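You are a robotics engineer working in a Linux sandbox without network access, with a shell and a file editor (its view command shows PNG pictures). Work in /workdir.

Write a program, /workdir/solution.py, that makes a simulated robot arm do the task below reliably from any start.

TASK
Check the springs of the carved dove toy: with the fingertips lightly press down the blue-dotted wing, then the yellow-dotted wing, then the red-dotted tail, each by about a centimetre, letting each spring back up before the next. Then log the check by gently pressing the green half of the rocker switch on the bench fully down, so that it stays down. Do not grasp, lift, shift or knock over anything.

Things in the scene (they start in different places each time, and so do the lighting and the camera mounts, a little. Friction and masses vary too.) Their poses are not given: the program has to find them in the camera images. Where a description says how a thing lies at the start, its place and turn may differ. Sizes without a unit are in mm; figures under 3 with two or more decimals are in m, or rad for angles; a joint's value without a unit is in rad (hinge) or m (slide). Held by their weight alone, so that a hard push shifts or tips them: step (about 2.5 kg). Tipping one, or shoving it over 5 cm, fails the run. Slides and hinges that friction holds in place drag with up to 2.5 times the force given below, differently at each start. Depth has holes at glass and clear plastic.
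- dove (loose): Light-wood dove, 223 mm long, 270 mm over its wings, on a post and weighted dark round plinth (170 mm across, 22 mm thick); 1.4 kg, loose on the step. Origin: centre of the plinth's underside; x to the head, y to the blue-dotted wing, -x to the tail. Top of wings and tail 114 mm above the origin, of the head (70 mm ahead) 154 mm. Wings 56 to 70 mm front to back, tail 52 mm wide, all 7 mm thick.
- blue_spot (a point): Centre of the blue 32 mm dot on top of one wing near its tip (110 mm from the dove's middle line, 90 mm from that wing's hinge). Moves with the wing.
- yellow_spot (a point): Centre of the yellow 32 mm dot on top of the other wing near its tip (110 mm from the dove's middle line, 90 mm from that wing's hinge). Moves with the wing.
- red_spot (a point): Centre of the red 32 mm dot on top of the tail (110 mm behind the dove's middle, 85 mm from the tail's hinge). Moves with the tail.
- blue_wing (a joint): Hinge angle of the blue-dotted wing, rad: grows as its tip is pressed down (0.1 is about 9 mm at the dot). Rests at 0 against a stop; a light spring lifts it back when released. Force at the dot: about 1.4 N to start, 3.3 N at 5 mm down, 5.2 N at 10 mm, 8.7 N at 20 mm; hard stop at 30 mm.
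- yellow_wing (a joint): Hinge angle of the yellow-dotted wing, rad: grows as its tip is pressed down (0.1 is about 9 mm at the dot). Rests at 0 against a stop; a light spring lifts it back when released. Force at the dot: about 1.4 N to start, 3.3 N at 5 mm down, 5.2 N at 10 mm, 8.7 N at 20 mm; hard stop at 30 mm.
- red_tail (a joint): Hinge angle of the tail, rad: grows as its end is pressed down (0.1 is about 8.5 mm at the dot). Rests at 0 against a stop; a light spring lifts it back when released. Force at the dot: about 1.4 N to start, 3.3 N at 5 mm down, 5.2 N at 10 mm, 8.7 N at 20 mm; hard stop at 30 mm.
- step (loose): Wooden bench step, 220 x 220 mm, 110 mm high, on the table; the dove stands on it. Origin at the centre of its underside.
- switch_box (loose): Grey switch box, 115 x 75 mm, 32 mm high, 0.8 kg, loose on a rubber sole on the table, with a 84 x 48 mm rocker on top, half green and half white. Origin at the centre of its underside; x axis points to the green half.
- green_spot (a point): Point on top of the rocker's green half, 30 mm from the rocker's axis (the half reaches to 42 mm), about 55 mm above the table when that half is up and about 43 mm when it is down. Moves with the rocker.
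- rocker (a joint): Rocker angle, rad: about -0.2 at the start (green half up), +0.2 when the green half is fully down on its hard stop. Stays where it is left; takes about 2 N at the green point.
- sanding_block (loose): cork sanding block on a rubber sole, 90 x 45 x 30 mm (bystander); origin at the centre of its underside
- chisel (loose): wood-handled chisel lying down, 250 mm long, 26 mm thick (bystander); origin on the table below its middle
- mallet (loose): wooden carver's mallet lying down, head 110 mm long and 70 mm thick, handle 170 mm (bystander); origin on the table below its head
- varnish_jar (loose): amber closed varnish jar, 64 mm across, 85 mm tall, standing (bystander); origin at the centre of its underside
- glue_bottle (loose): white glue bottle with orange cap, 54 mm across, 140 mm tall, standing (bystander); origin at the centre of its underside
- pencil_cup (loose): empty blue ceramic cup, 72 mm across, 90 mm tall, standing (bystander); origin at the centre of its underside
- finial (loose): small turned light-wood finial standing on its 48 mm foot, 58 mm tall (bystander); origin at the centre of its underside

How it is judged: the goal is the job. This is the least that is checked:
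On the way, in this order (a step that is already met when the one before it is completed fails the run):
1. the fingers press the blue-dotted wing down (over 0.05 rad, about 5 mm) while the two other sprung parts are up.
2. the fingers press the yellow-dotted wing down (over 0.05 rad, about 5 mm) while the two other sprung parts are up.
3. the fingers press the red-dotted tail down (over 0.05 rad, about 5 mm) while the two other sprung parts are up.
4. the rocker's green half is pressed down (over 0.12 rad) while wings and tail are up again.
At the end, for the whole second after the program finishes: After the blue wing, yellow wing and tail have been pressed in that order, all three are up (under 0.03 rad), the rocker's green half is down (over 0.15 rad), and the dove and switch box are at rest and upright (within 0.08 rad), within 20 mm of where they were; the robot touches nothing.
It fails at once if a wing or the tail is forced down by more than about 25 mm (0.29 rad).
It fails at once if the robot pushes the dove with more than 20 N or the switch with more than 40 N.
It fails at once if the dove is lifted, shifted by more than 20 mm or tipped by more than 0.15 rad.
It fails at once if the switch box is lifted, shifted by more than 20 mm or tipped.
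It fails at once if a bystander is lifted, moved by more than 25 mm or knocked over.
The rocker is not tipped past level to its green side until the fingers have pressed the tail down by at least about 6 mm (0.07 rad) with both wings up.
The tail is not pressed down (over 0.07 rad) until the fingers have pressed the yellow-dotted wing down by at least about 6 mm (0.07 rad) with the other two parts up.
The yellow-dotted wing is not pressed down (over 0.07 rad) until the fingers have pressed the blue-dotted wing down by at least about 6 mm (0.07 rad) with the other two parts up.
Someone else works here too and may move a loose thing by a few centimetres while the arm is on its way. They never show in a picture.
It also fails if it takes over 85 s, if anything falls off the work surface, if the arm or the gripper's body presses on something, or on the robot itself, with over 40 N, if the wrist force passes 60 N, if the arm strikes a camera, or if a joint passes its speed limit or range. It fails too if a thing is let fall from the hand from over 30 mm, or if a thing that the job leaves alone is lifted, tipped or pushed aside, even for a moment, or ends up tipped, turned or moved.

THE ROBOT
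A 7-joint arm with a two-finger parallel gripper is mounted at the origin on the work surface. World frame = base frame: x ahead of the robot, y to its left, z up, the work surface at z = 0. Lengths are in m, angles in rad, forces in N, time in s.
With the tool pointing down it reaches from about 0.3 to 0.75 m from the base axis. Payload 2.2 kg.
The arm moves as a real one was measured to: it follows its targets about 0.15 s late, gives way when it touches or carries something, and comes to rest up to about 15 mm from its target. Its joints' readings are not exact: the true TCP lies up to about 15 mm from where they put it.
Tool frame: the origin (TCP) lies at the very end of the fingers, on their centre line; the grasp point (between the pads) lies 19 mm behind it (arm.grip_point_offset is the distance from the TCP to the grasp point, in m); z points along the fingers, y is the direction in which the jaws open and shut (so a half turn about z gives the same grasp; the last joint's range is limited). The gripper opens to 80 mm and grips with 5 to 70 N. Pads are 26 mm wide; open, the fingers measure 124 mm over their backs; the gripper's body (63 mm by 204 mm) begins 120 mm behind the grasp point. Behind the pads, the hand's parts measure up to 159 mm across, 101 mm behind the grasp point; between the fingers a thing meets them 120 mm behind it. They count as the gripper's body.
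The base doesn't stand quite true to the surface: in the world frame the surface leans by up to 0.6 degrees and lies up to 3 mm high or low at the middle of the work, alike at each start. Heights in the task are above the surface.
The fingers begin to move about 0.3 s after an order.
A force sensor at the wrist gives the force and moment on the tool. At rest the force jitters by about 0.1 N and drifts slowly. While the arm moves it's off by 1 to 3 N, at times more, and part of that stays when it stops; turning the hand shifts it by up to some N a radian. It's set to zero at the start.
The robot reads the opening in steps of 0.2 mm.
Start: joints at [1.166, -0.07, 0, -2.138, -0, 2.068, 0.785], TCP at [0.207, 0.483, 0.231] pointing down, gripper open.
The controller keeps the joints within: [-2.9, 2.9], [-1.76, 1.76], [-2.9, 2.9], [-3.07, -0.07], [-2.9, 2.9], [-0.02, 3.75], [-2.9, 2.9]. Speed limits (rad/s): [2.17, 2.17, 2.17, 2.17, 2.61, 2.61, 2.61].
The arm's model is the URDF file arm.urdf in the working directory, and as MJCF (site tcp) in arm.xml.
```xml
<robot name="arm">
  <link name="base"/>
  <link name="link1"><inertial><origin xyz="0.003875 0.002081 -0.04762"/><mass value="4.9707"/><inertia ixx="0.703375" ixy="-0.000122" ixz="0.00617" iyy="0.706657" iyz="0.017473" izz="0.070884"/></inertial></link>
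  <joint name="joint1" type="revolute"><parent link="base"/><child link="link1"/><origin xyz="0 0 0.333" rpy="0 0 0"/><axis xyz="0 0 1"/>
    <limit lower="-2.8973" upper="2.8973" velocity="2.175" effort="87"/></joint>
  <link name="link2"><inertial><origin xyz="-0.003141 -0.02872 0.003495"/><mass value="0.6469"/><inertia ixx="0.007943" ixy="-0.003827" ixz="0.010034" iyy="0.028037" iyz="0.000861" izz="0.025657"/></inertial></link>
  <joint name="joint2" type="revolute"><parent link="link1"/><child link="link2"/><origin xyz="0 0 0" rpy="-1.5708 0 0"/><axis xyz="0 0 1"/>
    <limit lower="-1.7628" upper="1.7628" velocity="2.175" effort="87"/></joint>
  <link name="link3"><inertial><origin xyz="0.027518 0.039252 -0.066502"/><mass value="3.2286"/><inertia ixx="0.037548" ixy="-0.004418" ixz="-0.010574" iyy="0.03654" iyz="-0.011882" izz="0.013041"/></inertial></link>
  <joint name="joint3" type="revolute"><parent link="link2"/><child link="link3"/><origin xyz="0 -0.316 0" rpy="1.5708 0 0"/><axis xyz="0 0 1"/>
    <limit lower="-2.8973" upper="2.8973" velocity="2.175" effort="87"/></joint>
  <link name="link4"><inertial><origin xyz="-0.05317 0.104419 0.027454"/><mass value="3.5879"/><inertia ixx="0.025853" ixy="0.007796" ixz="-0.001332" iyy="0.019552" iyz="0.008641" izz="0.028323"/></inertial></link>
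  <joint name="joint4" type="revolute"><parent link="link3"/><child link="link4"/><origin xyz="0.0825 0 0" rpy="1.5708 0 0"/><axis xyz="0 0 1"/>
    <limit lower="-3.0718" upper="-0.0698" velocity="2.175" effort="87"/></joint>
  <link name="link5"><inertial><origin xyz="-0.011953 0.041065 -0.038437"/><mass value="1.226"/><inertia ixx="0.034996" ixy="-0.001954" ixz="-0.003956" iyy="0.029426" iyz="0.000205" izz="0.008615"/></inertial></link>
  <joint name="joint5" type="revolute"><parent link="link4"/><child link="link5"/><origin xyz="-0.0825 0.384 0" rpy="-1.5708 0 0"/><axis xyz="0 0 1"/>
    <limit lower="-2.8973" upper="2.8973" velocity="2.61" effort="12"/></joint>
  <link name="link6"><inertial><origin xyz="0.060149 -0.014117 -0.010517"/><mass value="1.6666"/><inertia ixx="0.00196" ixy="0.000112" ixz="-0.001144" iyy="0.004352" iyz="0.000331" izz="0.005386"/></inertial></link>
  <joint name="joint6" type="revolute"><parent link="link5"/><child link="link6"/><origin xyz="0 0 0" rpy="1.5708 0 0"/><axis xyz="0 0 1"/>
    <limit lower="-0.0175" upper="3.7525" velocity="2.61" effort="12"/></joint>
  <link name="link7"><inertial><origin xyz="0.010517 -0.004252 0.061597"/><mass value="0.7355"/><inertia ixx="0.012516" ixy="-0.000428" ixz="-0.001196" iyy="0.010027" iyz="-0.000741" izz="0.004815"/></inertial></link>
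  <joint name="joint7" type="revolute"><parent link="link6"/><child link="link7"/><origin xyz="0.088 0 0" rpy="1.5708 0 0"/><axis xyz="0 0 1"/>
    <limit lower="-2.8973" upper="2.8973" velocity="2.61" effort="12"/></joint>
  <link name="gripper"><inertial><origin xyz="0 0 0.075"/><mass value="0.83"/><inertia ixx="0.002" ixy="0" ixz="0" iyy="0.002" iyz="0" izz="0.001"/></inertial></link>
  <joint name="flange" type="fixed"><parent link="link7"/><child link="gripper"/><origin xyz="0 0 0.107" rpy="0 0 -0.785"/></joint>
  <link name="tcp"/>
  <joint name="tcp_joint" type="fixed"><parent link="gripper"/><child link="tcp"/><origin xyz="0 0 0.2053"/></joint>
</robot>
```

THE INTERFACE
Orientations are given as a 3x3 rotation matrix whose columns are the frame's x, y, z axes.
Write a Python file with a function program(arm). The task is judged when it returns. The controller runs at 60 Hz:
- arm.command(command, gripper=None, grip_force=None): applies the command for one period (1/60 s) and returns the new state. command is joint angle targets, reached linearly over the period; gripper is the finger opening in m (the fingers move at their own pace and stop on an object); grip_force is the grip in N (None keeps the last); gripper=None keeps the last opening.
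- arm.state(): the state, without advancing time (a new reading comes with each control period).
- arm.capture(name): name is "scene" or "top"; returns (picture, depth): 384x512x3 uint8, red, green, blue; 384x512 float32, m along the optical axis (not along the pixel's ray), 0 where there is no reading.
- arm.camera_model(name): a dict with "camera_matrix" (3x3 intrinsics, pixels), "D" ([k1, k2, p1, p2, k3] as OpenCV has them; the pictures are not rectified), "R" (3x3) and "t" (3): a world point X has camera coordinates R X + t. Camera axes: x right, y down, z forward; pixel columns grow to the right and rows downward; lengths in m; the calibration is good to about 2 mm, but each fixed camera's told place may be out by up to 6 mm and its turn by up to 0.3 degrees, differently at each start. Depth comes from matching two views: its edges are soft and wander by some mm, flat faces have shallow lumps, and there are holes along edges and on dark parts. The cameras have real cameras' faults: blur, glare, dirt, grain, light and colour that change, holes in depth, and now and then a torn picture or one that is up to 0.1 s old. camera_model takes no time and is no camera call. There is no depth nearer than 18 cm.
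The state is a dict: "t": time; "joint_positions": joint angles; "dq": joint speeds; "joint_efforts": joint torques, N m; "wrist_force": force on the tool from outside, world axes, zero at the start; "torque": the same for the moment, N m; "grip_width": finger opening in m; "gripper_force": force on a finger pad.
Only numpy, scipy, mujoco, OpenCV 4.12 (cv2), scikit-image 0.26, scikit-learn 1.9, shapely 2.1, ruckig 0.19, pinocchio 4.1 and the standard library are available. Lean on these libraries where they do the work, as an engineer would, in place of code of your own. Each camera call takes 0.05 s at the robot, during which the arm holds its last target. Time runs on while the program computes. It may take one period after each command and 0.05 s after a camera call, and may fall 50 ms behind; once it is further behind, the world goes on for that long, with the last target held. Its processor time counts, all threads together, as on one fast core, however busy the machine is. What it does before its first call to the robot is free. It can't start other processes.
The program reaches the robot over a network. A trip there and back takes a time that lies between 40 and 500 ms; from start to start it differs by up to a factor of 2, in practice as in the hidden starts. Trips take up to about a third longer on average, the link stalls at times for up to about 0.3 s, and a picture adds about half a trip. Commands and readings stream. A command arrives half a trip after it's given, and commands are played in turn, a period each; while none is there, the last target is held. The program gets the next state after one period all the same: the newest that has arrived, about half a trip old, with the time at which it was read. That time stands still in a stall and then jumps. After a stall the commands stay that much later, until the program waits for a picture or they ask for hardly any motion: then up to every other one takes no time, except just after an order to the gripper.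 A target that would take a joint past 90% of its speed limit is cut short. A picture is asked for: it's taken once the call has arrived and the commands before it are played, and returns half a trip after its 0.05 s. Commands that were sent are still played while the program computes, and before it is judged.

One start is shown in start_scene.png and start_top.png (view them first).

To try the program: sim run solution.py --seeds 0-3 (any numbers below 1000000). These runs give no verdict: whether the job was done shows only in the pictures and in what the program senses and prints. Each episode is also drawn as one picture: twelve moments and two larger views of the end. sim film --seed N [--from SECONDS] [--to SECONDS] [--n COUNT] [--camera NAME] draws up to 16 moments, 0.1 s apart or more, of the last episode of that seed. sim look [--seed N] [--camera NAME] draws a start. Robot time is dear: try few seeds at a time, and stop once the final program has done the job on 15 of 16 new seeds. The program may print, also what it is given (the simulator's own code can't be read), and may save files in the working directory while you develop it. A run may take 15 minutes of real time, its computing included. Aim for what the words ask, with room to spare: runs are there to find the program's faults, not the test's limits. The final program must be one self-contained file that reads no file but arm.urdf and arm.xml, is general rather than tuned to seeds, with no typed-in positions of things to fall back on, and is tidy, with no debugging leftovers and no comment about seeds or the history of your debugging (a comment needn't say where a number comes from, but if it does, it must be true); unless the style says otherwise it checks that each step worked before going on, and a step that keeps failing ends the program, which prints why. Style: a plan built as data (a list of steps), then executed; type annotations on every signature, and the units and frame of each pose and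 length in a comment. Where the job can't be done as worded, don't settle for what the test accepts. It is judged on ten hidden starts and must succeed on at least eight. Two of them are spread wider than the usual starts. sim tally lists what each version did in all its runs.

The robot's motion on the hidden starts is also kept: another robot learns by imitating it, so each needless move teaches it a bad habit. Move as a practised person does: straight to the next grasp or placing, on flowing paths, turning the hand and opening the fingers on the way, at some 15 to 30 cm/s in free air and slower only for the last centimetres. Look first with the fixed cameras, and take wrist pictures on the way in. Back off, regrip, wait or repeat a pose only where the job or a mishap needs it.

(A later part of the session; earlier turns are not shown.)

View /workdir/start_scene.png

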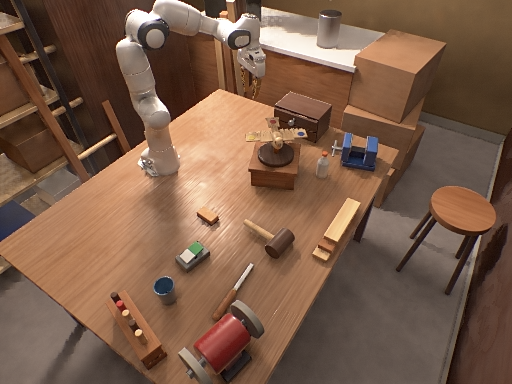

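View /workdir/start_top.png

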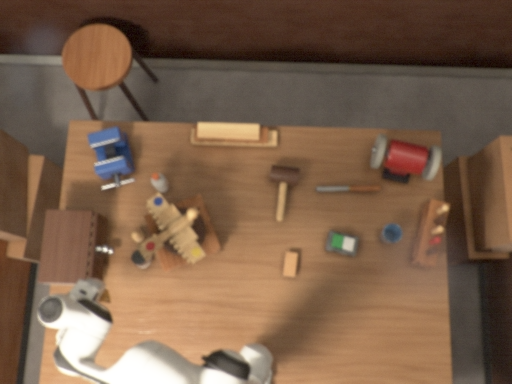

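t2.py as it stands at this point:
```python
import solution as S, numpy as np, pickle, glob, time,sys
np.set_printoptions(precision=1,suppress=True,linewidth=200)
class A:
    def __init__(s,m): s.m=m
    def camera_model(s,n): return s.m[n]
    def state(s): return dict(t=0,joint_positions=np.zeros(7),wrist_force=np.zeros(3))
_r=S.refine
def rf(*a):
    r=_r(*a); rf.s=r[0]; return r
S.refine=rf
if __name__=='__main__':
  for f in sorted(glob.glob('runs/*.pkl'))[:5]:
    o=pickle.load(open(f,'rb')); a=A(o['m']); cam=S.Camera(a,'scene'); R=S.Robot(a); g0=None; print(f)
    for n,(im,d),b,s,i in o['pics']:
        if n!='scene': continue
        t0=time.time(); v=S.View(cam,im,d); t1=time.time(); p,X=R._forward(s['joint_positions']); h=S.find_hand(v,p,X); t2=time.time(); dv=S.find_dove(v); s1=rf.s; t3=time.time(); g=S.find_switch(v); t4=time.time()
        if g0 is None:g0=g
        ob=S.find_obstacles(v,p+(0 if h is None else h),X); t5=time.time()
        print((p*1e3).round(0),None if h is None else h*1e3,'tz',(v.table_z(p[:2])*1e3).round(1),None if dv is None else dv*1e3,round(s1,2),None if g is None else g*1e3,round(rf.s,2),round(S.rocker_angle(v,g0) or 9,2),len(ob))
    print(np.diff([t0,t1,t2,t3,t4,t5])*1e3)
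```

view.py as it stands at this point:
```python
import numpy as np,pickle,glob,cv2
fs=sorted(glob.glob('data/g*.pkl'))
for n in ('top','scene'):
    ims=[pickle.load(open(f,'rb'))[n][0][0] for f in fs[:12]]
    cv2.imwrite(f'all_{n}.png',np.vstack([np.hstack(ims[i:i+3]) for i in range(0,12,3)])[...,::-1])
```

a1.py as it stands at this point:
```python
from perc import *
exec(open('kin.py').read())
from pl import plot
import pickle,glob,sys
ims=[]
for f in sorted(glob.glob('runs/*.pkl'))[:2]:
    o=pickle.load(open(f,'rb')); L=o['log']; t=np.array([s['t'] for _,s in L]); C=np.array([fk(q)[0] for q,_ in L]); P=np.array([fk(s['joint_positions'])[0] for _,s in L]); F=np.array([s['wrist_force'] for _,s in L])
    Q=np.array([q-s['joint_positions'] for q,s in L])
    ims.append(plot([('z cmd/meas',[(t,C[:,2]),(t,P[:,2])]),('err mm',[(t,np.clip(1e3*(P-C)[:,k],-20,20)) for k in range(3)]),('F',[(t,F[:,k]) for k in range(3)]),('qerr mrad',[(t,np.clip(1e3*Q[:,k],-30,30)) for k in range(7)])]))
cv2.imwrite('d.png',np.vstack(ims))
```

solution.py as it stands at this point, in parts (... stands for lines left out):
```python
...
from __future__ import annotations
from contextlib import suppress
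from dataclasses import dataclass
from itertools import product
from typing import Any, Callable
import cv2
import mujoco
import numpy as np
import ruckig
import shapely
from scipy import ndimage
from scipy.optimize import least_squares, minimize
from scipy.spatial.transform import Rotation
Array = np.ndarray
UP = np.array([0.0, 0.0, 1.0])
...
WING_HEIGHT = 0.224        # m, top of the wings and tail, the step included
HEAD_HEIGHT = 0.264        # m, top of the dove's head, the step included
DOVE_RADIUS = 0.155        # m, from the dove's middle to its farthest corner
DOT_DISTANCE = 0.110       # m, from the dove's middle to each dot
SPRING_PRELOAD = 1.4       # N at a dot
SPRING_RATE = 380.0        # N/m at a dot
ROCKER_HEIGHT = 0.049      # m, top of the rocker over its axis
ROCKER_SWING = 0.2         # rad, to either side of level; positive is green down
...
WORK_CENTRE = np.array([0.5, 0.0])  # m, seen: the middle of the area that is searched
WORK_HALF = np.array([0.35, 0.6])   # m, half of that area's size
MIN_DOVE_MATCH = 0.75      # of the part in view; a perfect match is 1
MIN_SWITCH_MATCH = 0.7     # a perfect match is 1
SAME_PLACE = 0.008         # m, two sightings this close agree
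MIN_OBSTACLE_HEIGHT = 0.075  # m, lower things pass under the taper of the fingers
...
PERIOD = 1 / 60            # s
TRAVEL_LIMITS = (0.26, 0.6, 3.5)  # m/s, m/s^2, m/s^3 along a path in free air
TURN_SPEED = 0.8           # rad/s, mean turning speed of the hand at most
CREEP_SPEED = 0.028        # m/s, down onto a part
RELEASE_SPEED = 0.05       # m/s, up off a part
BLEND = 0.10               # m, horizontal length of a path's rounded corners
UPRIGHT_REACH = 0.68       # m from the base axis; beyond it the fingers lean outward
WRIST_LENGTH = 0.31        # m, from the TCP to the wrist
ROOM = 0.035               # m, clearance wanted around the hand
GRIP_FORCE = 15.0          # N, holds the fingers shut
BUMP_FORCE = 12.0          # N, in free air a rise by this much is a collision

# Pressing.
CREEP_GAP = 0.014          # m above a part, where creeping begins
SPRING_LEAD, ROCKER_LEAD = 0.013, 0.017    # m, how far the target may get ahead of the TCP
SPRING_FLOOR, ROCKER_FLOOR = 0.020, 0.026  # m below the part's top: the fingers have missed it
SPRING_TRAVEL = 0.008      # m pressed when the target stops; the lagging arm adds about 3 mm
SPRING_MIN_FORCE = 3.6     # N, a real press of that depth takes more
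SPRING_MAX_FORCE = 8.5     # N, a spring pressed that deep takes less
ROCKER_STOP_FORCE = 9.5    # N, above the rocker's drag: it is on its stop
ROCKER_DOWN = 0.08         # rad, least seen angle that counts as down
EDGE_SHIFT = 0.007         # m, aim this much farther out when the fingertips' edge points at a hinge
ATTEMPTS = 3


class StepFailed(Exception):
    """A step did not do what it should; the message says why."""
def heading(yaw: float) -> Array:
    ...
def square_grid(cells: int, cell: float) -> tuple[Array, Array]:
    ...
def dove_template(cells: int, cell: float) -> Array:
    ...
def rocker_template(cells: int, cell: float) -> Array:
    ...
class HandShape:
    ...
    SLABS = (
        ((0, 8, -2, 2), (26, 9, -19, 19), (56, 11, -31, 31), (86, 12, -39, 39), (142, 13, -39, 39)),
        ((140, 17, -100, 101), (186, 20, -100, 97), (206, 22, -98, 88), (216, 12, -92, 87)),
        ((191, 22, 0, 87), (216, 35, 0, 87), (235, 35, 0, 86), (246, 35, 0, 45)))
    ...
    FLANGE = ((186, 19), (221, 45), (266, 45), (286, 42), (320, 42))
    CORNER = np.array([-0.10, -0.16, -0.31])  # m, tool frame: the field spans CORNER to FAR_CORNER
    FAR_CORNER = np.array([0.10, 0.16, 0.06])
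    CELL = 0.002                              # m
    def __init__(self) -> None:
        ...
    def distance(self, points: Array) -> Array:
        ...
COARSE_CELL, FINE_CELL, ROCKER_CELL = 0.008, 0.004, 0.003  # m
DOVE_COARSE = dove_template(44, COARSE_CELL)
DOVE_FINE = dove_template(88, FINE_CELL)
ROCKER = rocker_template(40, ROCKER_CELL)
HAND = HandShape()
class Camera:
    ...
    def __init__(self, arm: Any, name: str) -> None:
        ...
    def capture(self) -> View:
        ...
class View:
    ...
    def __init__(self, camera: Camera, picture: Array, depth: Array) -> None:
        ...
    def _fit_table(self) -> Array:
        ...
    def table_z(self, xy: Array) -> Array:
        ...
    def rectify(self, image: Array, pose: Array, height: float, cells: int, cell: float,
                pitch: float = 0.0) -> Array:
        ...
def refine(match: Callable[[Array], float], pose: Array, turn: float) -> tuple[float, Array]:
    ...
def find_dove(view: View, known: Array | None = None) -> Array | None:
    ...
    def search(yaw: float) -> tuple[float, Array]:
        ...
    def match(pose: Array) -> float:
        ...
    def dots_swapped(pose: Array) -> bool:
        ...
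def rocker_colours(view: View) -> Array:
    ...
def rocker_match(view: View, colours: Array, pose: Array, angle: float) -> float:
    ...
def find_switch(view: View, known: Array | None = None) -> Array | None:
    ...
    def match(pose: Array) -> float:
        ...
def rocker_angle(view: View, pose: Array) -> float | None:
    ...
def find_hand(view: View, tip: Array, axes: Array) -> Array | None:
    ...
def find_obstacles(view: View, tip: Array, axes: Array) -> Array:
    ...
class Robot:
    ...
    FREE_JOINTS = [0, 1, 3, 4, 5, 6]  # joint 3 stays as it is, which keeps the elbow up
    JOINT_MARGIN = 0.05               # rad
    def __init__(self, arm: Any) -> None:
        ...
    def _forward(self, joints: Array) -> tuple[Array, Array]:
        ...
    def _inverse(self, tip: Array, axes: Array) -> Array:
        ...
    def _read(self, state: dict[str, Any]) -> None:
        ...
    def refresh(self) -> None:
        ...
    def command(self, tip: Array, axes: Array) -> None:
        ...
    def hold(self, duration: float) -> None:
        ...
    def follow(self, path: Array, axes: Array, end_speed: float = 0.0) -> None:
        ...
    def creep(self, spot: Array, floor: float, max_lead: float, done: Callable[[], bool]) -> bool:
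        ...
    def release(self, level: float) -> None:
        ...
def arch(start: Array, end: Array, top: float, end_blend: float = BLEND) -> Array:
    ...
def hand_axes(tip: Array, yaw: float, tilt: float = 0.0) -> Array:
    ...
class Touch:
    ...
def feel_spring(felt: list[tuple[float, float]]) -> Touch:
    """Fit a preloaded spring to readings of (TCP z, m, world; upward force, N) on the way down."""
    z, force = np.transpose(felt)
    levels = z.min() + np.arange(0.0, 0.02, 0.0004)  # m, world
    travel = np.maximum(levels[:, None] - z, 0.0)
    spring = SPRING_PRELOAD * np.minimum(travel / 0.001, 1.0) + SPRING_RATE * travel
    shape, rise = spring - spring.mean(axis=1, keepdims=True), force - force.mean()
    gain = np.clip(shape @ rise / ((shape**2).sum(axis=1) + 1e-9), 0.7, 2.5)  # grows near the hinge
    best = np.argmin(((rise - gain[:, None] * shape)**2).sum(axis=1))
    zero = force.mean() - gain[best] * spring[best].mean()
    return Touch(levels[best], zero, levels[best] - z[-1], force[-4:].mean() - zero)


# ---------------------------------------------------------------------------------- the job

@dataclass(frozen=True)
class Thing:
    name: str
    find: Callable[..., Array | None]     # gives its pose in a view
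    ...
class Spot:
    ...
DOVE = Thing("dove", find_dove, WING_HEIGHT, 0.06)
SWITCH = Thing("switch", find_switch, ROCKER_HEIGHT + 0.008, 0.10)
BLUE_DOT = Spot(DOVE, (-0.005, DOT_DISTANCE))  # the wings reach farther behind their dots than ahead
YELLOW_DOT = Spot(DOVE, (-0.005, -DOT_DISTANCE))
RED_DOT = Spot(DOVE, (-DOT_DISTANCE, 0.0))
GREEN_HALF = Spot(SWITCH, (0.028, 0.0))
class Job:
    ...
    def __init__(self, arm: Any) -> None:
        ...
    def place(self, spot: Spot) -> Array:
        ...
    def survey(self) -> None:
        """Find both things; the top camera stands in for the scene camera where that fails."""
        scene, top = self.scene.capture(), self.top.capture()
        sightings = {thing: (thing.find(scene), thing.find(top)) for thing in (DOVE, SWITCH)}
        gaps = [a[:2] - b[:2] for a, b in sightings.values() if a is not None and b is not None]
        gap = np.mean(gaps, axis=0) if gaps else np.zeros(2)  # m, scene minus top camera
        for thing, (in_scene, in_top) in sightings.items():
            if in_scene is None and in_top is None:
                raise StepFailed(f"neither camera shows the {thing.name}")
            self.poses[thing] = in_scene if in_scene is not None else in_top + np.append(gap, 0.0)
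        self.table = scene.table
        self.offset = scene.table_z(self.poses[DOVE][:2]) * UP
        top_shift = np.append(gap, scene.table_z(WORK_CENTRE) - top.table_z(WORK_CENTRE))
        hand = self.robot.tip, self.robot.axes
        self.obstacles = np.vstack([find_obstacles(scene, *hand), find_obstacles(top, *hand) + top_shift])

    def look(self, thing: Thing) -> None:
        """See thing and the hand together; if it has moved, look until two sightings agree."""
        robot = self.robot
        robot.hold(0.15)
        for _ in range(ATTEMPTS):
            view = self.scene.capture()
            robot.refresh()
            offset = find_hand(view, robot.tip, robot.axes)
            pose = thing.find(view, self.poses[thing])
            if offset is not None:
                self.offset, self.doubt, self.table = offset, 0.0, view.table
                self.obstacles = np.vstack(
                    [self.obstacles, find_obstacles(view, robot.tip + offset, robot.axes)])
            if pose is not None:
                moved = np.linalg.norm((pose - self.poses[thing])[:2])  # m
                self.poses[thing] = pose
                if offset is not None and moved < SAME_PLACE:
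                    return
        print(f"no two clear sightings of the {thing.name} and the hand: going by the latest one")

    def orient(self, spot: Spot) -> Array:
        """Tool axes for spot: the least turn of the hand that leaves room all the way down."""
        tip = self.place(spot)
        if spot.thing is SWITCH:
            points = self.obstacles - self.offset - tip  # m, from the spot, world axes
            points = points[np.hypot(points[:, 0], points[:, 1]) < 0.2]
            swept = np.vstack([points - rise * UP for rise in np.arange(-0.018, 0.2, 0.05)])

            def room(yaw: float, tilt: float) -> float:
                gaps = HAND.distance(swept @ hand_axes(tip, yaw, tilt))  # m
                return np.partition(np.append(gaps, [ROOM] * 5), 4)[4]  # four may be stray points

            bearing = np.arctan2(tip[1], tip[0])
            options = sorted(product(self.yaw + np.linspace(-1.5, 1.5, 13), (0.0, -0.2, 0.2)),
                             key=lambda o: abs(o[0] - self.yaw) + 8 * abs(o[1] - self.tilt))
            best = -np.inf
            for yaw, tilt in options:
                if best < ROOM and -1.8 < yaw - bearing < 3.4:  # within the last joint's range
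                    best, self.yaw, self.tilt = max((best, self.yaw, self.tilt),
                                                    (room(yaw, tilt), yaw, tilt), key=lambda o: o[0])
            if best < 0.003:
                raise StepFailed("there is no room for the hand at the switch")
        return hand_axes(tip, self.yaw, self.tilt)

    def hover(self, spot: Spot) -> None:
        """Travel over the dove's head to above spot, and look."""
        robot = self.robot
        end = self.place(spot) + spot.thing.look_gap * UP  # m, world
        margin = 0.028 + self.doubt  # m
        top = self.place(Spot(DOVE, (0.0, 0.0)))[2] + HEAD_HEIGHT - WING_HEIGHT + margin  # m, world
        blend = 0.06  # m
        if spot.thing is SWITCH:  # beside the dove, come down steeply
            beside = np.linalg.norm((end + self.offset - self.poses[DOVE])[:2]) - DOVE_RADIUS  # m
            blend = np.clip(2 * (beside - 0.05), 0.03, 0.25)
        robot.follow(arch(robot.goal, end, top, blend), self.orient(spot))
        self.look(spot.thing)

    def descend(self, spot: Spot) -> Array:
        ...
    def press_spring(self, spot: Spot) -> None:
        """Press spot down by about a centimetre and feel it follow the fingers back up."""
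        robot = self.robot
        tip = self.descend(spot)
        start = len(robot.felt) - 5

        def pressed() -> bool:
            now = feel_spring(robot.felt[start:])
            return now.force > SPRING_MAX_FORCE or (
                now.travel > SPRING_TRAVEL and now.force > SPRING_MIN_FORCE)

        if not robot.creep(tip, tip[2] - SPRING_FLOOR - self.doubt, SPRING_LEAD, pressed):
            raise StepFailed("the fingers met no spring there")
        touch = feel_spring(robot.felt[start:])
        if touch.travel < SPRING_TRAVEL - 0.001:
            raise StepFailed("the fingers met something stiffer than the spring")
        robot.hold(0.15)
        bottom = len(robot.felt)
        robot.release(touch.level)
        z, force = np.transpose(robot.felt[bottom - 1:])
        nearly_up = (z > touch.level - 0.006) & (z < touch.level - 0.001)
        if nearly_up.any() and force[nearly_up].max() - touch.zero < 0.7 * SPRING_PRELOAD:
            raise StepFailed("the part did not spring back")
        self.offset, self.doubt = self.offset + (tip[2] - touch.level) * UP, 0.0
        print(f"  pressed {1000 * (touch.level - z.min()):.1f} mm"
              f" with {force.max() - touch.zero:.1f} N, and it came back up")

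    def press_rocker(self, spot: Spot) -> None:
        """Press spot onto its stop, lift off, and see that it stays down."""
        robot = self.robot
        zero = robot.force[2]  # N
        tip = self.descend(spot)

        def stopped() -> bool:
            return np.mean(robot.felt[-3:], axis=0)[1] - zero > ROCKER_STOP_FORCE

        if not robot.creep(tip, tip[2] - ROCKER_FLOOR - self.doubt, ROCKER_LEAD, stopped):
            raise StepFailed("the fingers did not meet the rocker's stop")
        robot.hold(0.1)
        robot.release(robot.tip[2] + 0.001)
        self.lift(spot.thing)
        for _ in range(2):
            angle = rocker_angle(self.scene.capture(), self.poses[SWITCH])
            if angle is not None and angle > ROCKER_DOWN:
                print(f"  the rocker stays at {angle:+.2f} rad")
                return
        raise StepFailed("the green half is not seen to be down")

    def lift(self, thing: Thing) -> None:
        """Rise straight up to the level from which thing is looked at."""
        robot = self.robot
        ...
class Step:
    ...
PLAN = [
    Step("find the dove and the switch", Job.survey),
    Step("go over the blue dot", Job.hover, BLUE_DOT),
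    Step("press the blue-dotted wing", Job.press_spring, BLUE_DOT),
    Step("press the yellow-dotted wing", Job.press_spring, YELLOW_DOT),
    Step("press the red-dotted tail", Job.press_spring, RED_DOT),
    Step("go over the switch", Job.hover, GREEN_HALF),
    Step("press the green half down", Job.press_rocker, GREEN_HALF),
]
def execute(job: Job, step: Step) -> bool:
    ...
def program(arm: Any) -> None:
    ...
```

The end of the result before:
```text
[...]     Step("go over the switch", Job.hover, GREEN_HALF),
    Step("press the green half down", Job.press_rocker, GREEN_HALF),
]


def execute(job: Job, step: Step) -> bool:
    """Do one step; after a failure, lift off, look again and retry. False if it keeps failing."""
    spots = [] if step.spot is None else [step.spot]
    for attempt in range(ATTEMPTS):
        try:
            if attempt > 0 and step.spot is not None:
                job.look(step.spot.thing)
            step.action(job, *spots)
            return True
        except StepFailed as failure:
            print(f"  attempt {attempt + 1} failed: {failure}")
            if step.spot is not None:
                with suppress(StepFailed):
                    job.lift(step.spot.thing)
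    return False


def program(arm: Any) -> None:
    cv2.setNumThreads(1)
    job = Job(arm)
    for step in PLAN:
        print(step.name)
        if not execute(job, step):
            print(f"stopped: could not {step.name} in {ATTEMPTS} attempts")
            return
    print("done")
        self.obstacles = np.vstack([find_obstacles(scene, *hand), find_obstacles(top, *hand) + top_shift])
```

```bash
cd /workdir; python - <<'E'
s=open('solution.py').read()
def rep(a,b):
    global s
    assert s.count(a)==1,a
    s=s.replace(a,b)
i=s.index("    def orient("); j=s.index("    def hover(")
s=s[:i]+'''    def orient(self, spot: Spot) -> Array:
        """Tool axes for pressing spot. Nothing stands as high as the dove, so only the switch needs room."""
        tip = self.place(spot)  # m, world
        if spot.thing is SWITCH:
            self.yaw, self.tilt = self.roomy_turn(tip)
        return hand_axes(tip, self.yaw, self.tilt)

    def roomy_turn(self, tip: Array) -> tuple[float, float]:
        """The nearest yaw and tilt, rad, that leave the hand room all the way down to tip (m, world)."""
        points = self.obstacles - self.offset - tip  # m, from tip, world axes
        points = points[np.hypot(points[:, 0], points[:, 1]) < 0.2]
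        swept = np.vstack([points - rise * UP for rise in np.arange(-0.018, 0.2, 0.05)])

        def room(turn: tuple[float, float]) -> float:
            gaps = HAND.distance(swept @ hand_axes(tip, *turn))  # m
            return np.partition(np.append(gaps, [AMPLE_ROOM] * 5), 4)[4]  # four may be stray points

        if room((self.yaw, self.tilt)) > ENOUGH_ROOM:
            return self.yaw, self.tilt
        yaws = self.yaw + np.linspace(-1.5, 1.5, 13)
        off_bearing = yaws - np.arctan2(tip[1], tip[0])
        yaws = yaws[(off_bearing > -1.8) & (off_bearing < 3.4)]  # within the last joint's range
        turns = sorted(product(yaws, (0.0, -0.2, 0.2)),
                       key=lambda turn: abs(turn[0] - self.yaw) + 8 * abs(turn[1] - self.tilt))
        best = max(turns, key=room)  # the first of those with ample room, if there is one
        if room(best) < 0.003:
            raise StepFailed("there is no room for the hand at the switch")
        return best

'''+s[j:]
rep('"""Tool axes for pressing spot. Nothing stands as high as the dove, so only the switch needs room."""','"""Tool axes for pressing spot; only down at the switch can things be in the hand\'s way."""')
rep("ROOM = 0.035               # m, clearance wanted around the hand","ENOUGH_ROOM = 0.03         # m around the hand; with less it is turned\nAMPLE_ROOM = 0.04          # m around the hand, sought when it is turned")
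rep("self.obstacles = np.vstack([find_obstacles(scene, *hand), find_obstacles(top, *hand) + top_shift])","self.obstacles = np.vstack(\n            [find_obstacles(scene, *hand), find_obstacles(top, *hand) + top_shift])")
rep("top_shift = np.append(gap, scene.table_z(WORK_CENTRE) - top.table_z(WORK_CENTRE))","top_shift = np.append(gap, scene.table_z(WORK_CENTRE) - top.table_z(WORK_CENTRE))  # m")
open('solution.py','w').write(s)
E
cat > t5.py <<'E'
import solution as S, numpy as np, pickle,glob,time
o=pickle.load(open(sorted(glob.glob('data/g*.pkl'))[0],'rb'))
class A:
    def __init__(s): s.q=np.array([1.166,-.07,0,-2.138,0,2.068,.785]); s.t=0; s.v=0
    def camera_model(s,n): return o[n+'_m']
    def state(s): return dict(t=s.t,joint_positions=s.q,wrist_force=np.zeros(3))
    def command(s,q,**k): s.v=max(s.v,abs(q-s.q).max()*60); s.q=q.copy(); s.t+=1/60; return s.state()
S.Job.look=lambda s,t:None
rng=np.random.default_rng(0); V=[];turn=[];T=[]
gx,gy=S.square_grid(88,.004); on=S.DOVE_FINE>0
for k in range(150):
    a=A(); j=S.Job(a); j.doubt=0
    d=np.array([rng.uniform(.38,.68),rng.uniform(-.1,.35),rng.uniform(-3,3)])
    if np.hypot(*d[:2])>.71: continue
    while True:
        g=np.array([rng.uniform(.3,.72),rng.uniform(-.45,-.05),rng.uniform(-3,3)])
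        if np.linalg.norm((g-d)[:2])>.2 and np.hypot(*g[:2])<.78: break
    j.poses={S.DOVE:d,S.SWITCH:g}; j.obstacles=np.c_[gx[on],gy[on],np.full(on.sum(),.224)]@S.heading(d[2]).T+[d[0],d[1],0]
    try:
        j.hover(S.BLUE_DOT)
        for sp in(S.BLUE_DOT,S.YELLOW_DOT,S.RED_DOT): j.descend(sp); j.robot.speed=.05
        t=time.time(); j.orient(S.GREEN_HALF); T.append(time.time()-t)
        j.hover(S.GREEN_HALF); j.descend(S.GREEN_HALF); V.append(a.v)
        if abs(j.yaw-1.166)>.01 or j.tilt: turn.append((round(np.linalg.norm((g-d)[:2]),3),round(j.yaw,2),j.tilt))
    except S.StepFailed as e: print(d.round(2),g.round(2),e)
print(len(V),np.percentile(V,[50,90,100]),max(T)); print(turn)
E
python t5.py
```

```text
148 [0.83818796 1.02811115 1.1316536 ] 0.015288829803466797
[(np.float64(0.264), np.float64(0.92), 0.0), (np.float64(0.239), np.float64(0.67), 0.0)]
```

```bash
cd /workdir; sim run solution.py --seeds 100-107 | tee f1.txt | grep -vE "^    (find|go over|press the)|printed"
```

```text
seed 100: ran (22.13 s, 0.06 s of it while the program computed)
  peaks (forces smoothed over 0.04 s; joint_speed as a share of its limit): {'wrist_N': 12.6, 'joint_speed': 0.4}
      pressed 11.5 mm with 5.4 N, and it came back up
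      pressed 10.9 mm with 6.7 N, and it came back up
      pressed 10.9 mm with 6.0 N, and it came back up
      the rocker stays at +0.24 rad
    done
seed 101: ran (24.22 s, 0.06 s of it while the program computed)
  peaks (forces smoothed over 0.04 s; joint_speed as a share of its limit): {'wrist_N': 13.28, 'joint_speed': 0.46}
      pressed 11.8 mm with 6.3 N, and it came back up
      pressed 13.6 mm with 4.8 N, and it came back up
      pressed 10.9 mm with 6.0 N, and it came back up
      the rocker stays at +0.20 rad
    done
seed 102: ran (22.01 s, 0.05 s of it while the program computed)
  peaks (forces smoothed over 0.04 s; joint_speed as a share of its limit): {'wrist_N': 14.05, 'joint_speed': 0.33}
      pressed 11.5 mm with 5.8 N, and it came back up
      pressed 11.3 mm with 5.8 N, and it came back up
      pressed 11.5 mm with 5.9 N, and it came back up
      the rocker stays at +0.22 rad
    done
seed 103: ran (22.27 s, 0.05 s of it while the program computed)
  peaks (forces smoothed over 0.04 s; joint_speed as a share of its limit): {'wrist_N': 14.69, 'joint_speed': 0.44}
      pressed 11.5 mm with 5.6 N, and it came back up
      pressed 11.1 mm with 5.9 N, and it came back up
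      pressed 11.4 mm with 5.5 N, and it came back up
      the rocker stays at +0.14 rad
    done
seed 104: ran (21.03 s, 0.07 s of it while the program computed)
  peaks (forces smoothed over 0.04 s; joint_speed as a share of its limit): {'wrist_N': 12.53, 'joint_speed': 0.28}
      pressed 10.8 mm with 6.0 N, and it came back up
      pressed 11.3 mm with 5.7 N, and it came back up
      pressed 11.1 mm with 5.8 N, and it came back up
      the rocker stays at +0.20 rad
    done
seed 105: ran (22.75 s, 0.08 s of it while the program computed)
  peaks (forces smoothed over 0.04 s; joint_speed as a share of its limit): {'wrist_N': 13.56, 'joint_speed': 0.36}
      pressed 10.9 mm with 6.0 N, and it came back up
      pressed 11.1 mm with 5.8 N, and it came back up
      pressed 12.3 mm with 5.7 N, and it came back up
      the rocker stays at +0.16 rad
    done
seed 106: ran (23.76 s, 0.06 s of it while the program computed)
  peaks (forces smoothed over 0.04 s; joint_speed as a share of its limit): {'wrist_N': 13.87, 'joint_speed': 0.45}
      pressed 11.1 mm with 5.7 N, and it came back up
      pressed 11.8 mm with 5.6 N, and it came back up
      pressed 11.1 mm with 7.6 N, and it came back up
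      the rocker stays at +0.16 rad
    done
seed 107: ran (23.05 s, 0.07 s of it while the program computed)
  peaks (forces smoothed over 0.04 s; joint_speed as a share of its limit): {'wrist_N': 12.9, 'joint_speed': 0.28}
      pressed 11.4 mm with 5.8 N, and it came back up
      pressed 11.1 mm with 6.2 N, and it came back up
      pressed 11.1 mm with 6.8 N, and it came back up
      the rocker stays at +0.16 rad
    done
seed 100 drawn, picture: /workdir/pics/film_42_100.png
seed 101 drawn, picture: /workdir/pics/film_42_101.png
seed 102 drawn, picture: /workdir/pics/film_42_102.png
seed 103 drawn, picture: /workdir/pics/film_42_103.png
seed 104 drawn, picture: /workdir/pics/film_42_104.png
seed 105 drawn, picture: /workdir/pics/film_42_105.png
seed 106 drawn, picture: /workdir/pics/film_42_106.png
seed 107 drawn, picture: /workdir/pics/film_42_107.png
8 run
```

```bash
cd /workdir; sim run solution.py --seeds 108-115 | tee f2.txt | grep -vE "^    (find|go over|press the)|printed|drawn"; sim tally; python - <<'E'
import cv2,glob,numpy as np
ims=[]
for s in range(100,116):
    im=cv2.imread(sorted(glob.glob(f'pics/film_*_{s}.png'))[-1]); c=im[675+100:675+370,600+180:600+450].copy()
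    c=cv2.resize(c,None,fx=1.7,fy=1.7,interpolation=cv2.INTER_CUBIC); cv2.putText(c,str(s),(5,20),0,.7,(0,255,255),2); ims.append(c)
cv2.imwrite('d.png',np.vstack([np.hstack(ims[i:i+4]) for i in range(0,16,4)]))
E
```

View /workdir/d.png

```text
seed 108: ran (21.42 s, 0.07 s of it while the program computed)
  peaks (forces smoothed over 0.04 s; joint_speed as a share of its limit): {'wrist_N': 13.49, 'joint_speed': 0.3}
      pressed 11.5 mm with 5.2 N, and it came back up
      pressed 10.8 mm with 6.5 N, and it came back up
      pressed 10.7 mm with 6.3 N, and it came back up
      the rocker stays at +0.20 rad
    done
seed 109: ran (23.06 s, 0.07 s of it while the program computed)
  peaks (forces smoothed over 0.04 s; joint_speed as a share of its limit): {'wrist_N': 13.97, 'joint_speed': 0.3}
      pressed 11.3 mm with 5.9 N, and it came back up
      pressed 12.0 mm with 6.0 N, and it came back up
      pressed 11.8 mm with 5.5 N, and it came back up
      the rocker stays at +0.18 rad
    done
seed 110: ran (32.42 s, 0.53 s of it while the program computed)
  peaks (forces smoothed over 0.04 s; joint_speed as a share of its limit): {'wrist_N': 13.7, 'joint_speed': 0.44}
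      pressed 11.6 mm with 5.3 N, and it came back up
      pressed 11.0 mm with 5.7 N, and it came back up
      pressed 11.4 mm with 5.7 N, and it came back up
      attempt 1 failed: the green half is not seen to be down
    no two clear sightings of the switch and the hand: going by the latest one
      attempt 2 failed: the green half is not seen to be down
    no two clear sightings of the switch and the hand: going by the latest one
      attempt 3 failed: the green half is not seen to be down
    stopped: could not press the green half down in 3 attempts
seed 111: ran (23.13 s, 0.07 s of it while the program computed)
  peaks (forces smoothed over 0.04 s; joint_speed as a share of its limit): {'wrist_N': 12.75, 'joint_speed': 0.31}
      pressed 11.5 mm with 5.9 N, and it came back up
      pressed 11.9 mm with 6.2 N, and it came back up
      pressed 11.2 mm with 6.0 N, and it came back up
      the rocker stays at +0.20 rad
    done
seed 112: ran (22.75 s, 0.07 s of it while the program computed)
  peaks (forces smoothed over 0.04 s; joint_speed as a share of its limit): {'wrist_N': 14.06, 'joint_speed': 0.44}
      pressed 11.2 mm with 6.2 N, and it came back up
      pressed 11.9 mm with 5.5 N, and it came back up
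      pressed 10.7 mm with 6.9 N, and it came back up
      the rocker stays at +0.18 rad
    done
seed 113: ran (23.12 s, 0.06 s of it while the program computed)
  peaks (forces smoothed over 0.04 s; joint_speed as a share of its limit): {'wrist_N': 13.65, 'joint_speed': 0.43}
      pressed 11.3 mm with 5.6 N, and it came back up
      pressed 11.9 mm with 5.6 N, and it came back up
      pressed 10.8 mm with 6.3 N, and it came back up
      the rocker stays at +0.18 rad
    done
seed 114: ran (21.5 s, 0.06 s of it while the program computed)
  peaks (forces smoothed over 0.04 s; joint_speed as a share of its limit): {'wrist_N': 13.38, 'joint_speed': 0.39}
      pressed 11.3 mm with 5.6 N, and it came back up
      pressed 11.3 mm with 5.8 N, and it came back up
      pressed 11.6 mm with 5.4 N, and it came back up
      the rocker stays at +0.20 rad
    done
seed 115: ran (23.19 s, 0.08 s of it while the program computed)
  peaks (forces smoothed over 0.04 s; joint_speed as a share of its limit): {'wrist_N': 14.27, 'joint_speed': 0.28}
      pressed 11.2 mm with 6.1 N, and it came back up
      pressed 11.4 mm with 5.6 N, and it came back up
      pressed 11.2 mm with 5.8 N, and it came back up
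      the rocker stays at +0.16 rad
    done
8 run
version 1, grab.py: 14 runs, on seeds 0-13; peak wrist force 0 N, highest fall 0 mm, largest shift of a thing to be left alone 0 mm
version 2, x.py: 3 runs, on seeds 0-2; peak wrist force 16 N, highest fall 0 mm, largest shift of a thing to be left alone 1 mm
version 3, x.py: 2 runs, on seeds 3-4; peak wrist force 4 N, highest fall 0 mm, largest shift of a thing to be left alone 0 mm
version 4, x.py: 4 runs, on seeds 0-3; peak wrist force 15 N, highest fall 0 mm, largest shift of a thing to be left alone 0 mm
version 5, x.py: 8 runs, on seeds 4-11; peak wrist force 14 N, highest fall 0 mm, largest shift of a thing to be left alone 0 mm
version 6, x.py: 1 runs, on seeds 2; peak wrist force 13 N, highest fall 0 mm, largest shift of a thing to be left alone 0 mm
version 7, x.py: 1 runs, on seeds 9; peak wrist force 13 N, highest fall 0 mm, largest shift of a thing to be left alone 3 mm
version 8, x.py: 1 runs, on seeds 6; peak wrist force 13 N, highest fall 0 mm, largest shift of a thing to be left alone 0 mm
version 9, solution.py as it stands: 16 runs, on seeds 100-115; peak wrist force 15 N, highest fall 0 mm, largest shift of a thing to be left alone 0 mm
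```

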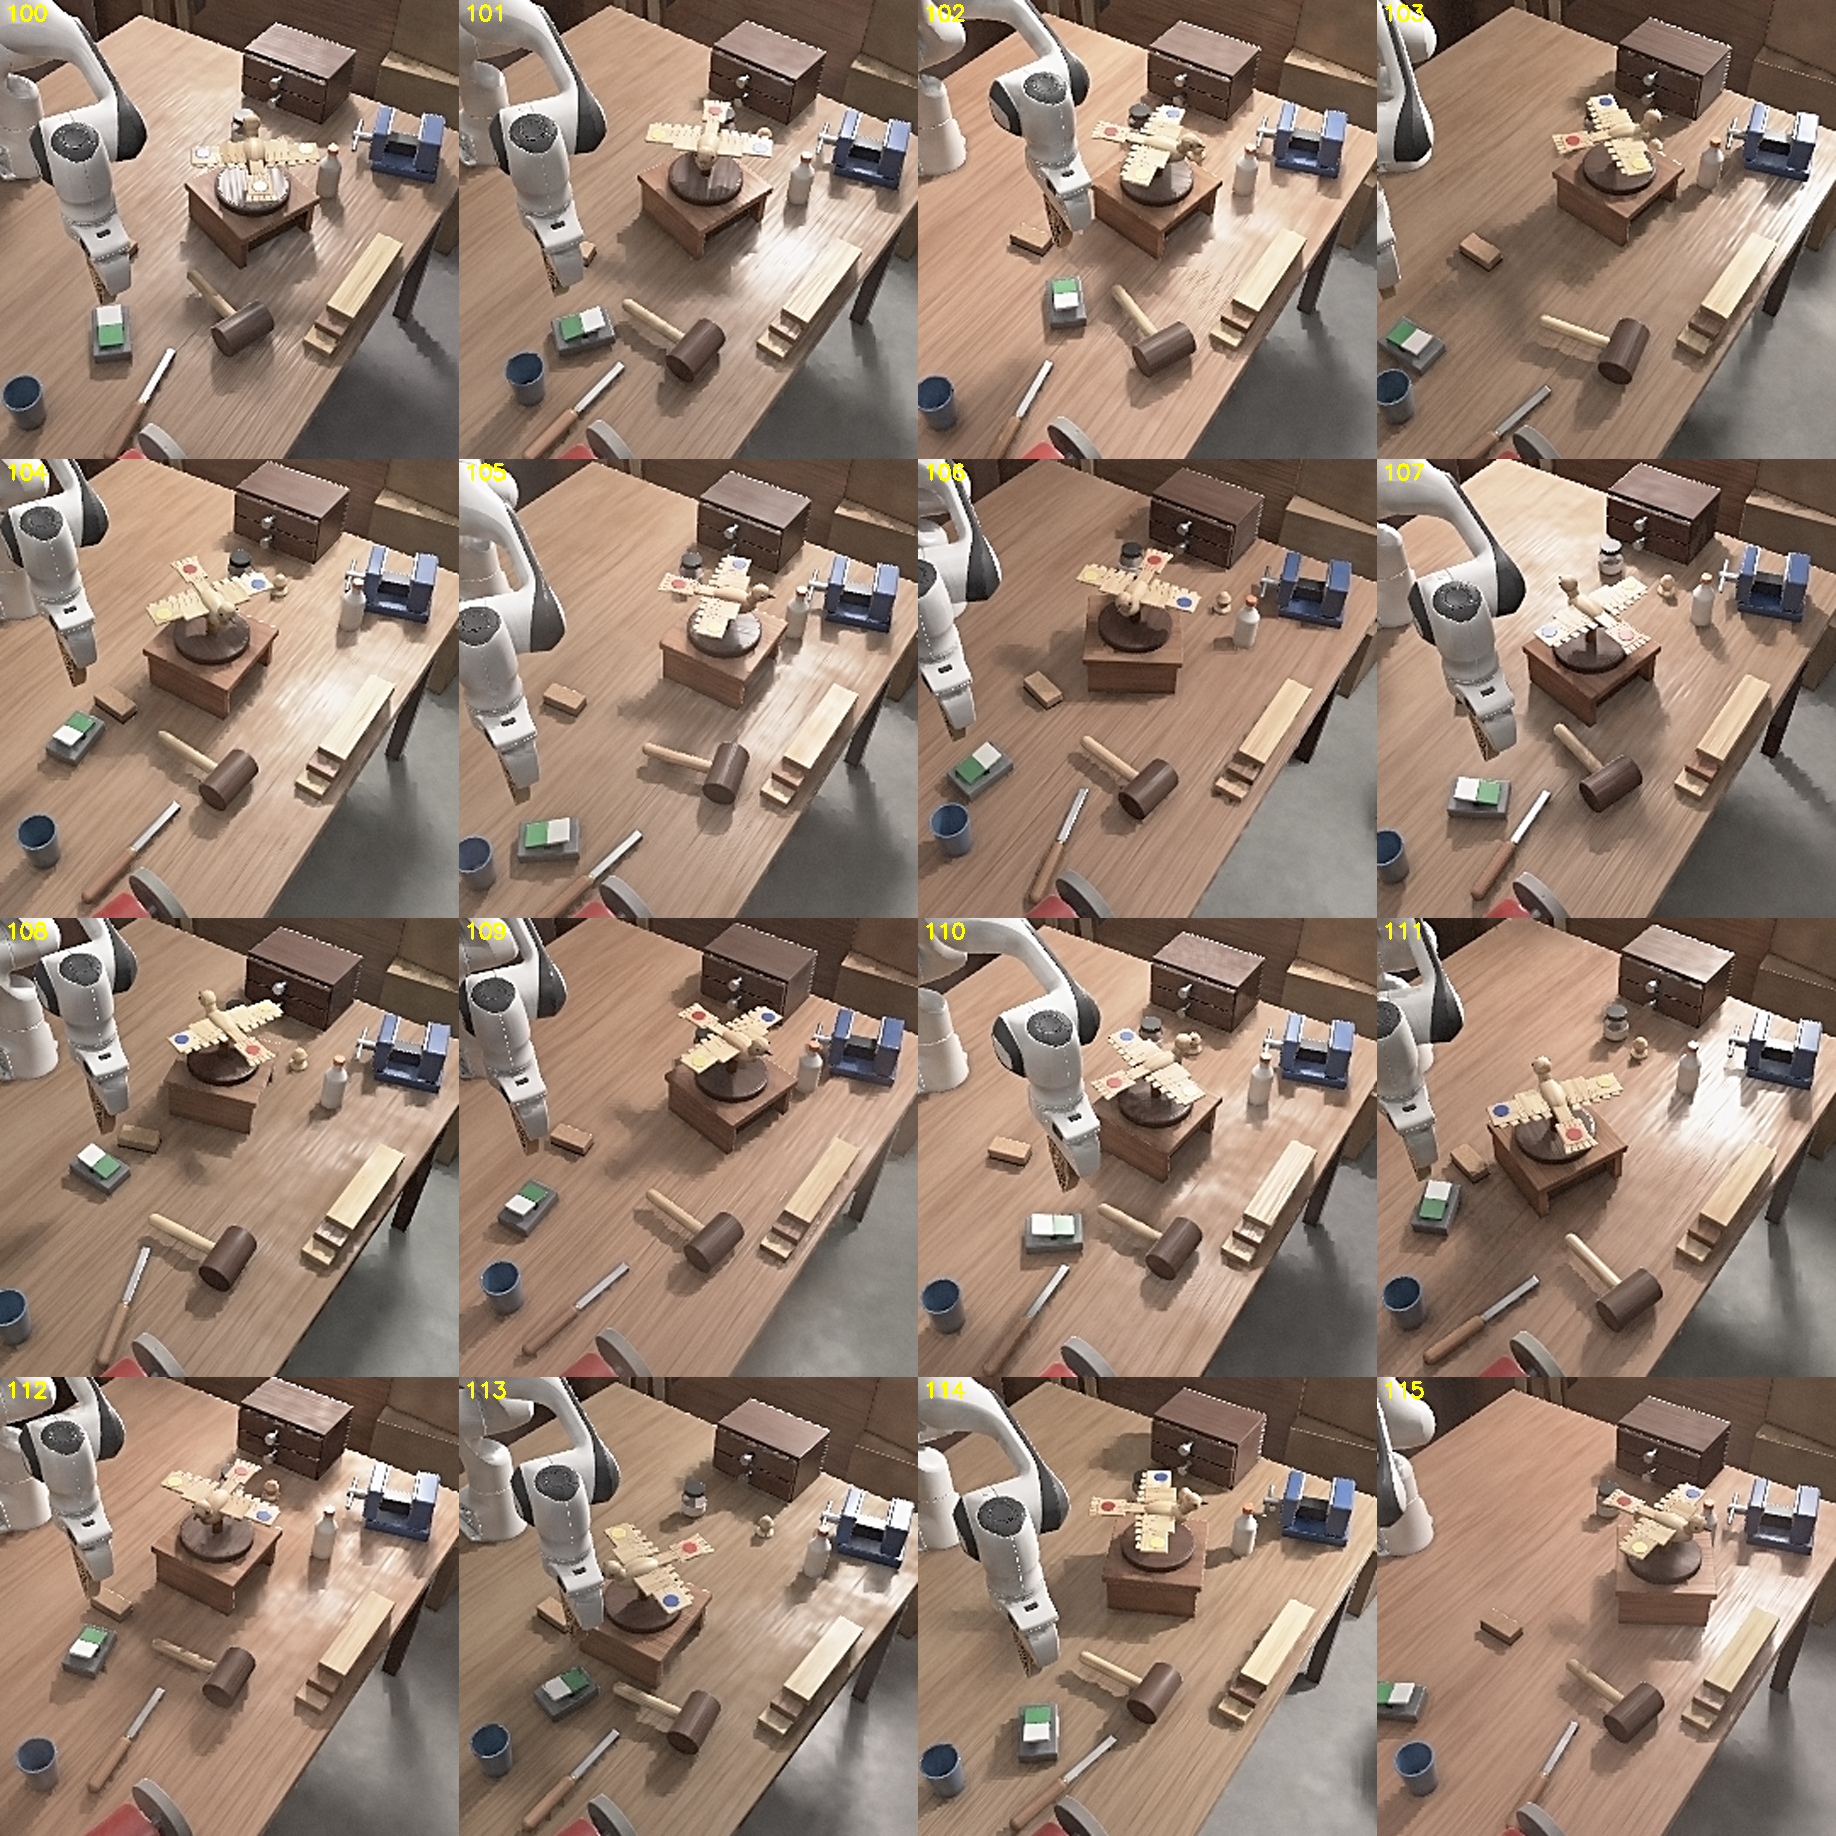

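```bash
cd /workdir; python - <<'E'
s=open('solution.py').read()
def rep(a,b):
    global s
    assert s.count(a)==1,a
    s=s.replace(a,b)
rep('''    return Touch(levels[best], zero, levels[best] - z[-1], force[-4:].mean() - zero)
''','''    return Touch(levels[best], zero, levels[best] - z[-1], force[-4:].mean() - zero)


def feel_give(felt: list[tuple[float, float]]) -> float:
    """How far, m, the TCP went on under load, from readings that begin in free air."""
    z, force = np.transpose(felt)
    load = ndimage.median_filter(force, 7) - np.median(force[:20])  # N
    return z[np.flatnonzero(load < 0.9).max(initial=0)] - z[-1]
''')
rep('''        """Press spot onto its stop, lift off, and see that it stays down."""''','''        """Press spot onto its stop, lift off, and see that it stays down; in glare, go by feel."""''')
rep('''        tip = self.descend(spot)

        def stopped()''','''        tip = self.descend(spot)
        start = len(robot.felt)

        def stopped()''')
rep('''        robot.hold(0.1)
        robot.release(robot.tip[2] + 0.001)''','''        give = feel_give(robot.felt[start:])  # m
        robot.hold(0.1)
        robot.release(robot.tip[2] + 0.001)''')
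i=s.index("        for _ in range(2):\n            angle"); j=s.index("    def lift(")
s=s[:i]+'''        angle = rocker_angle(self.scene.capture(), self.poses[SWITCH])
        if angle is None and not ROCKER_GIVE[0] < give < ROCKER_GIVE[1]:
            raise StepFailed("the green half was neither seen nor felt to go down")
        if angle is not None and angle < ROCKER_DOWN:
            raise StepFailed("the green half is still up")
        sight = "the picture does not show it" if angle is None else f"it stays at {angle:+.2f} rad"
        print(f"  the rocker gave {1000 * give:.1f} mm to its stop; {sight}")

'''+s[j:]
rep("ROCKER_DOWN = 0.08 ","ROCKER_GIVE = (0.008, 0.021)  # m, least and most that a full swing gives under the fingers\nROCKER_DOWN = 0.08 ")
open('solution.py','w').write(s)
E
cat > t6.py <<'E'
from t2 import *
for f in sorted(glob.glob('runs/*.pkl'))[5:]:
    o=pickle.load(open(f,'rb')); R=S.Robot(A(o['m'])); L=o['log']; t=np.array([s['t'] for _,s in L]); k=np.r_[True,np.diff(t)>0]
    z=np.array([R._forward(s['joint_positions'])[0][2] for _,s in L]); c=np.array([R._forward(q)[0][2] for q,_ in L]); F=np.array([s['wrist_force'][2] for _,s in L]); out=[]
    v=-np.diff(c,prepend=c[0])*60; i=0
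    while i<len(L)-1:
        i+=1
        if c[i]<.085 and 0<v[i]<.0285 and v[i-1]>=.0285:
            j=i
            while v[j]>1e-3: j+=1
            ix=np.arange(i,j)[k[i:j]]; out.append((round(S.feel_give(list(zip(z[ix],F[ix])))*1e3,1),round(F[ix][-1],1))); i=j
    print([(float(a),float(b)) for a,b in out])
E
python t6.py; cat solution.py dev.py rec.py > x.py; sim run x.py --seeds 110 | tail -8; python - <<'E'
import pickle,glob,cv2,numpy as np
o=pickle.load(open(sorted(glob.glob('runs/*.pkl'))[-1],'rb')); P=[p[1][0] for p in o['pics'] if p[0]=='scene']
cv2.imwrite('d.png',np.hstack([cv2.resize(p[200:280,185:265],None,fx=6,fy=6,interpolation=cv2.INTER_CUBIC) for p in P[-2:]])[...,::-1])
E
```

View /workdir/d.png

```text
[(22.5, 9.6)]
[(28.7, 10.6)]
[(13.7, 13.8), (1.9, 9.5)]
[(18.4, 10.3), (3.3, 10.0), (7.8, 9.7)]
[(15.1, 10.1)]
[(14.4, 10.1)]
[(14.8, 11.0)]
[(15.0, 10.5)]
[(16.4, 10.2)]
[(21.1, 10.4)]
[(14.8, 9.9)]
[(14.4, 11.8)]
[(1.8, 10.2), (14.5, 10.2)]
[(5.2, 0.4), (16.2, 9.8)]
[(16.6, 10.3)]
        [look t=14.7 switch at [ 0.563 -0.243  0.614] moved [ -0.   0. -19.] offset [ -0.6   6.3 -11.8] yaw 1.17 tilt 0.0 0.33s]
    press the green half down
        [creep t=16.0-17.6 xy err [ -0.6   1.9 -13.6] ]
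      the rocker gave 15.2 mm to its stop; the picture does not show it
    done
    LOG runs/r1799215382492018970.pkl
seed 110 drawn, picture: /workdir/pics/film_51_110.png
1 run
```

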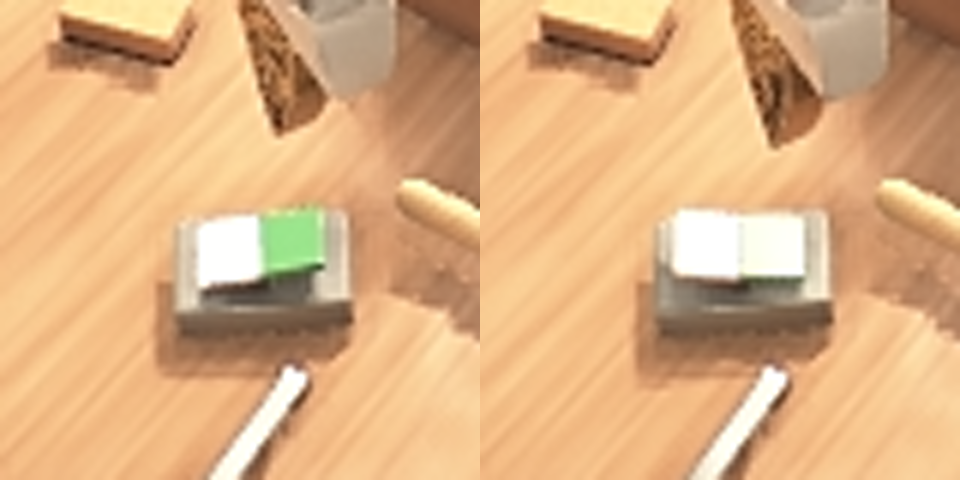

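```bash
cd /workdir; python - <<'E'
s=open('solution.py').read()
def rep(a,b):
    global s
    assert s.count(a)==1,a
    s=s.replace(a,b)
rep('''    """How far, m, the TCP went on under load, from readings that begin in free air."""
    z, force = np.transpose(felt)
    load = ndimage.median_filter(force, 7) - np.median(force[:20])  # N
''','''    """How far, m, the TCP went on under load, from the readings of a creep that begins in free air."""
    z, force = np.transpose(felt)
    zero = np.percentile(force[:40], 65)  # N; the first readings are low, as the arm still brakes
    load = ndimage.median_filter(force, 7) - zero  # N
''')
open('solution.py','w').write(s)
E
python t6.py
```

```text
[(13.1, 9.6)]
[(13.8, 10.6)]
[(13.3, 13.8), (0.9, 9.5)]
[(14.1, 10.3), (1.5, 10.0), (1.9, 9.7)]
[(12.8, 10.1)]
[(13.9, 10.1)]
[(14.6, 11.0)]
[(14.5, 10.5)]
[(16.2, 10.2)]
[(16.5, 10.4)]
[(14.4, 9.9)]
[(14.0, 11.8)]
[(1.4, 10.2), (14.0, 10.2)]
[(0.0, 0.4), (15.7, 9.8)]
[(16.0, 10.3)]
[(14.2, 10.2)]
```

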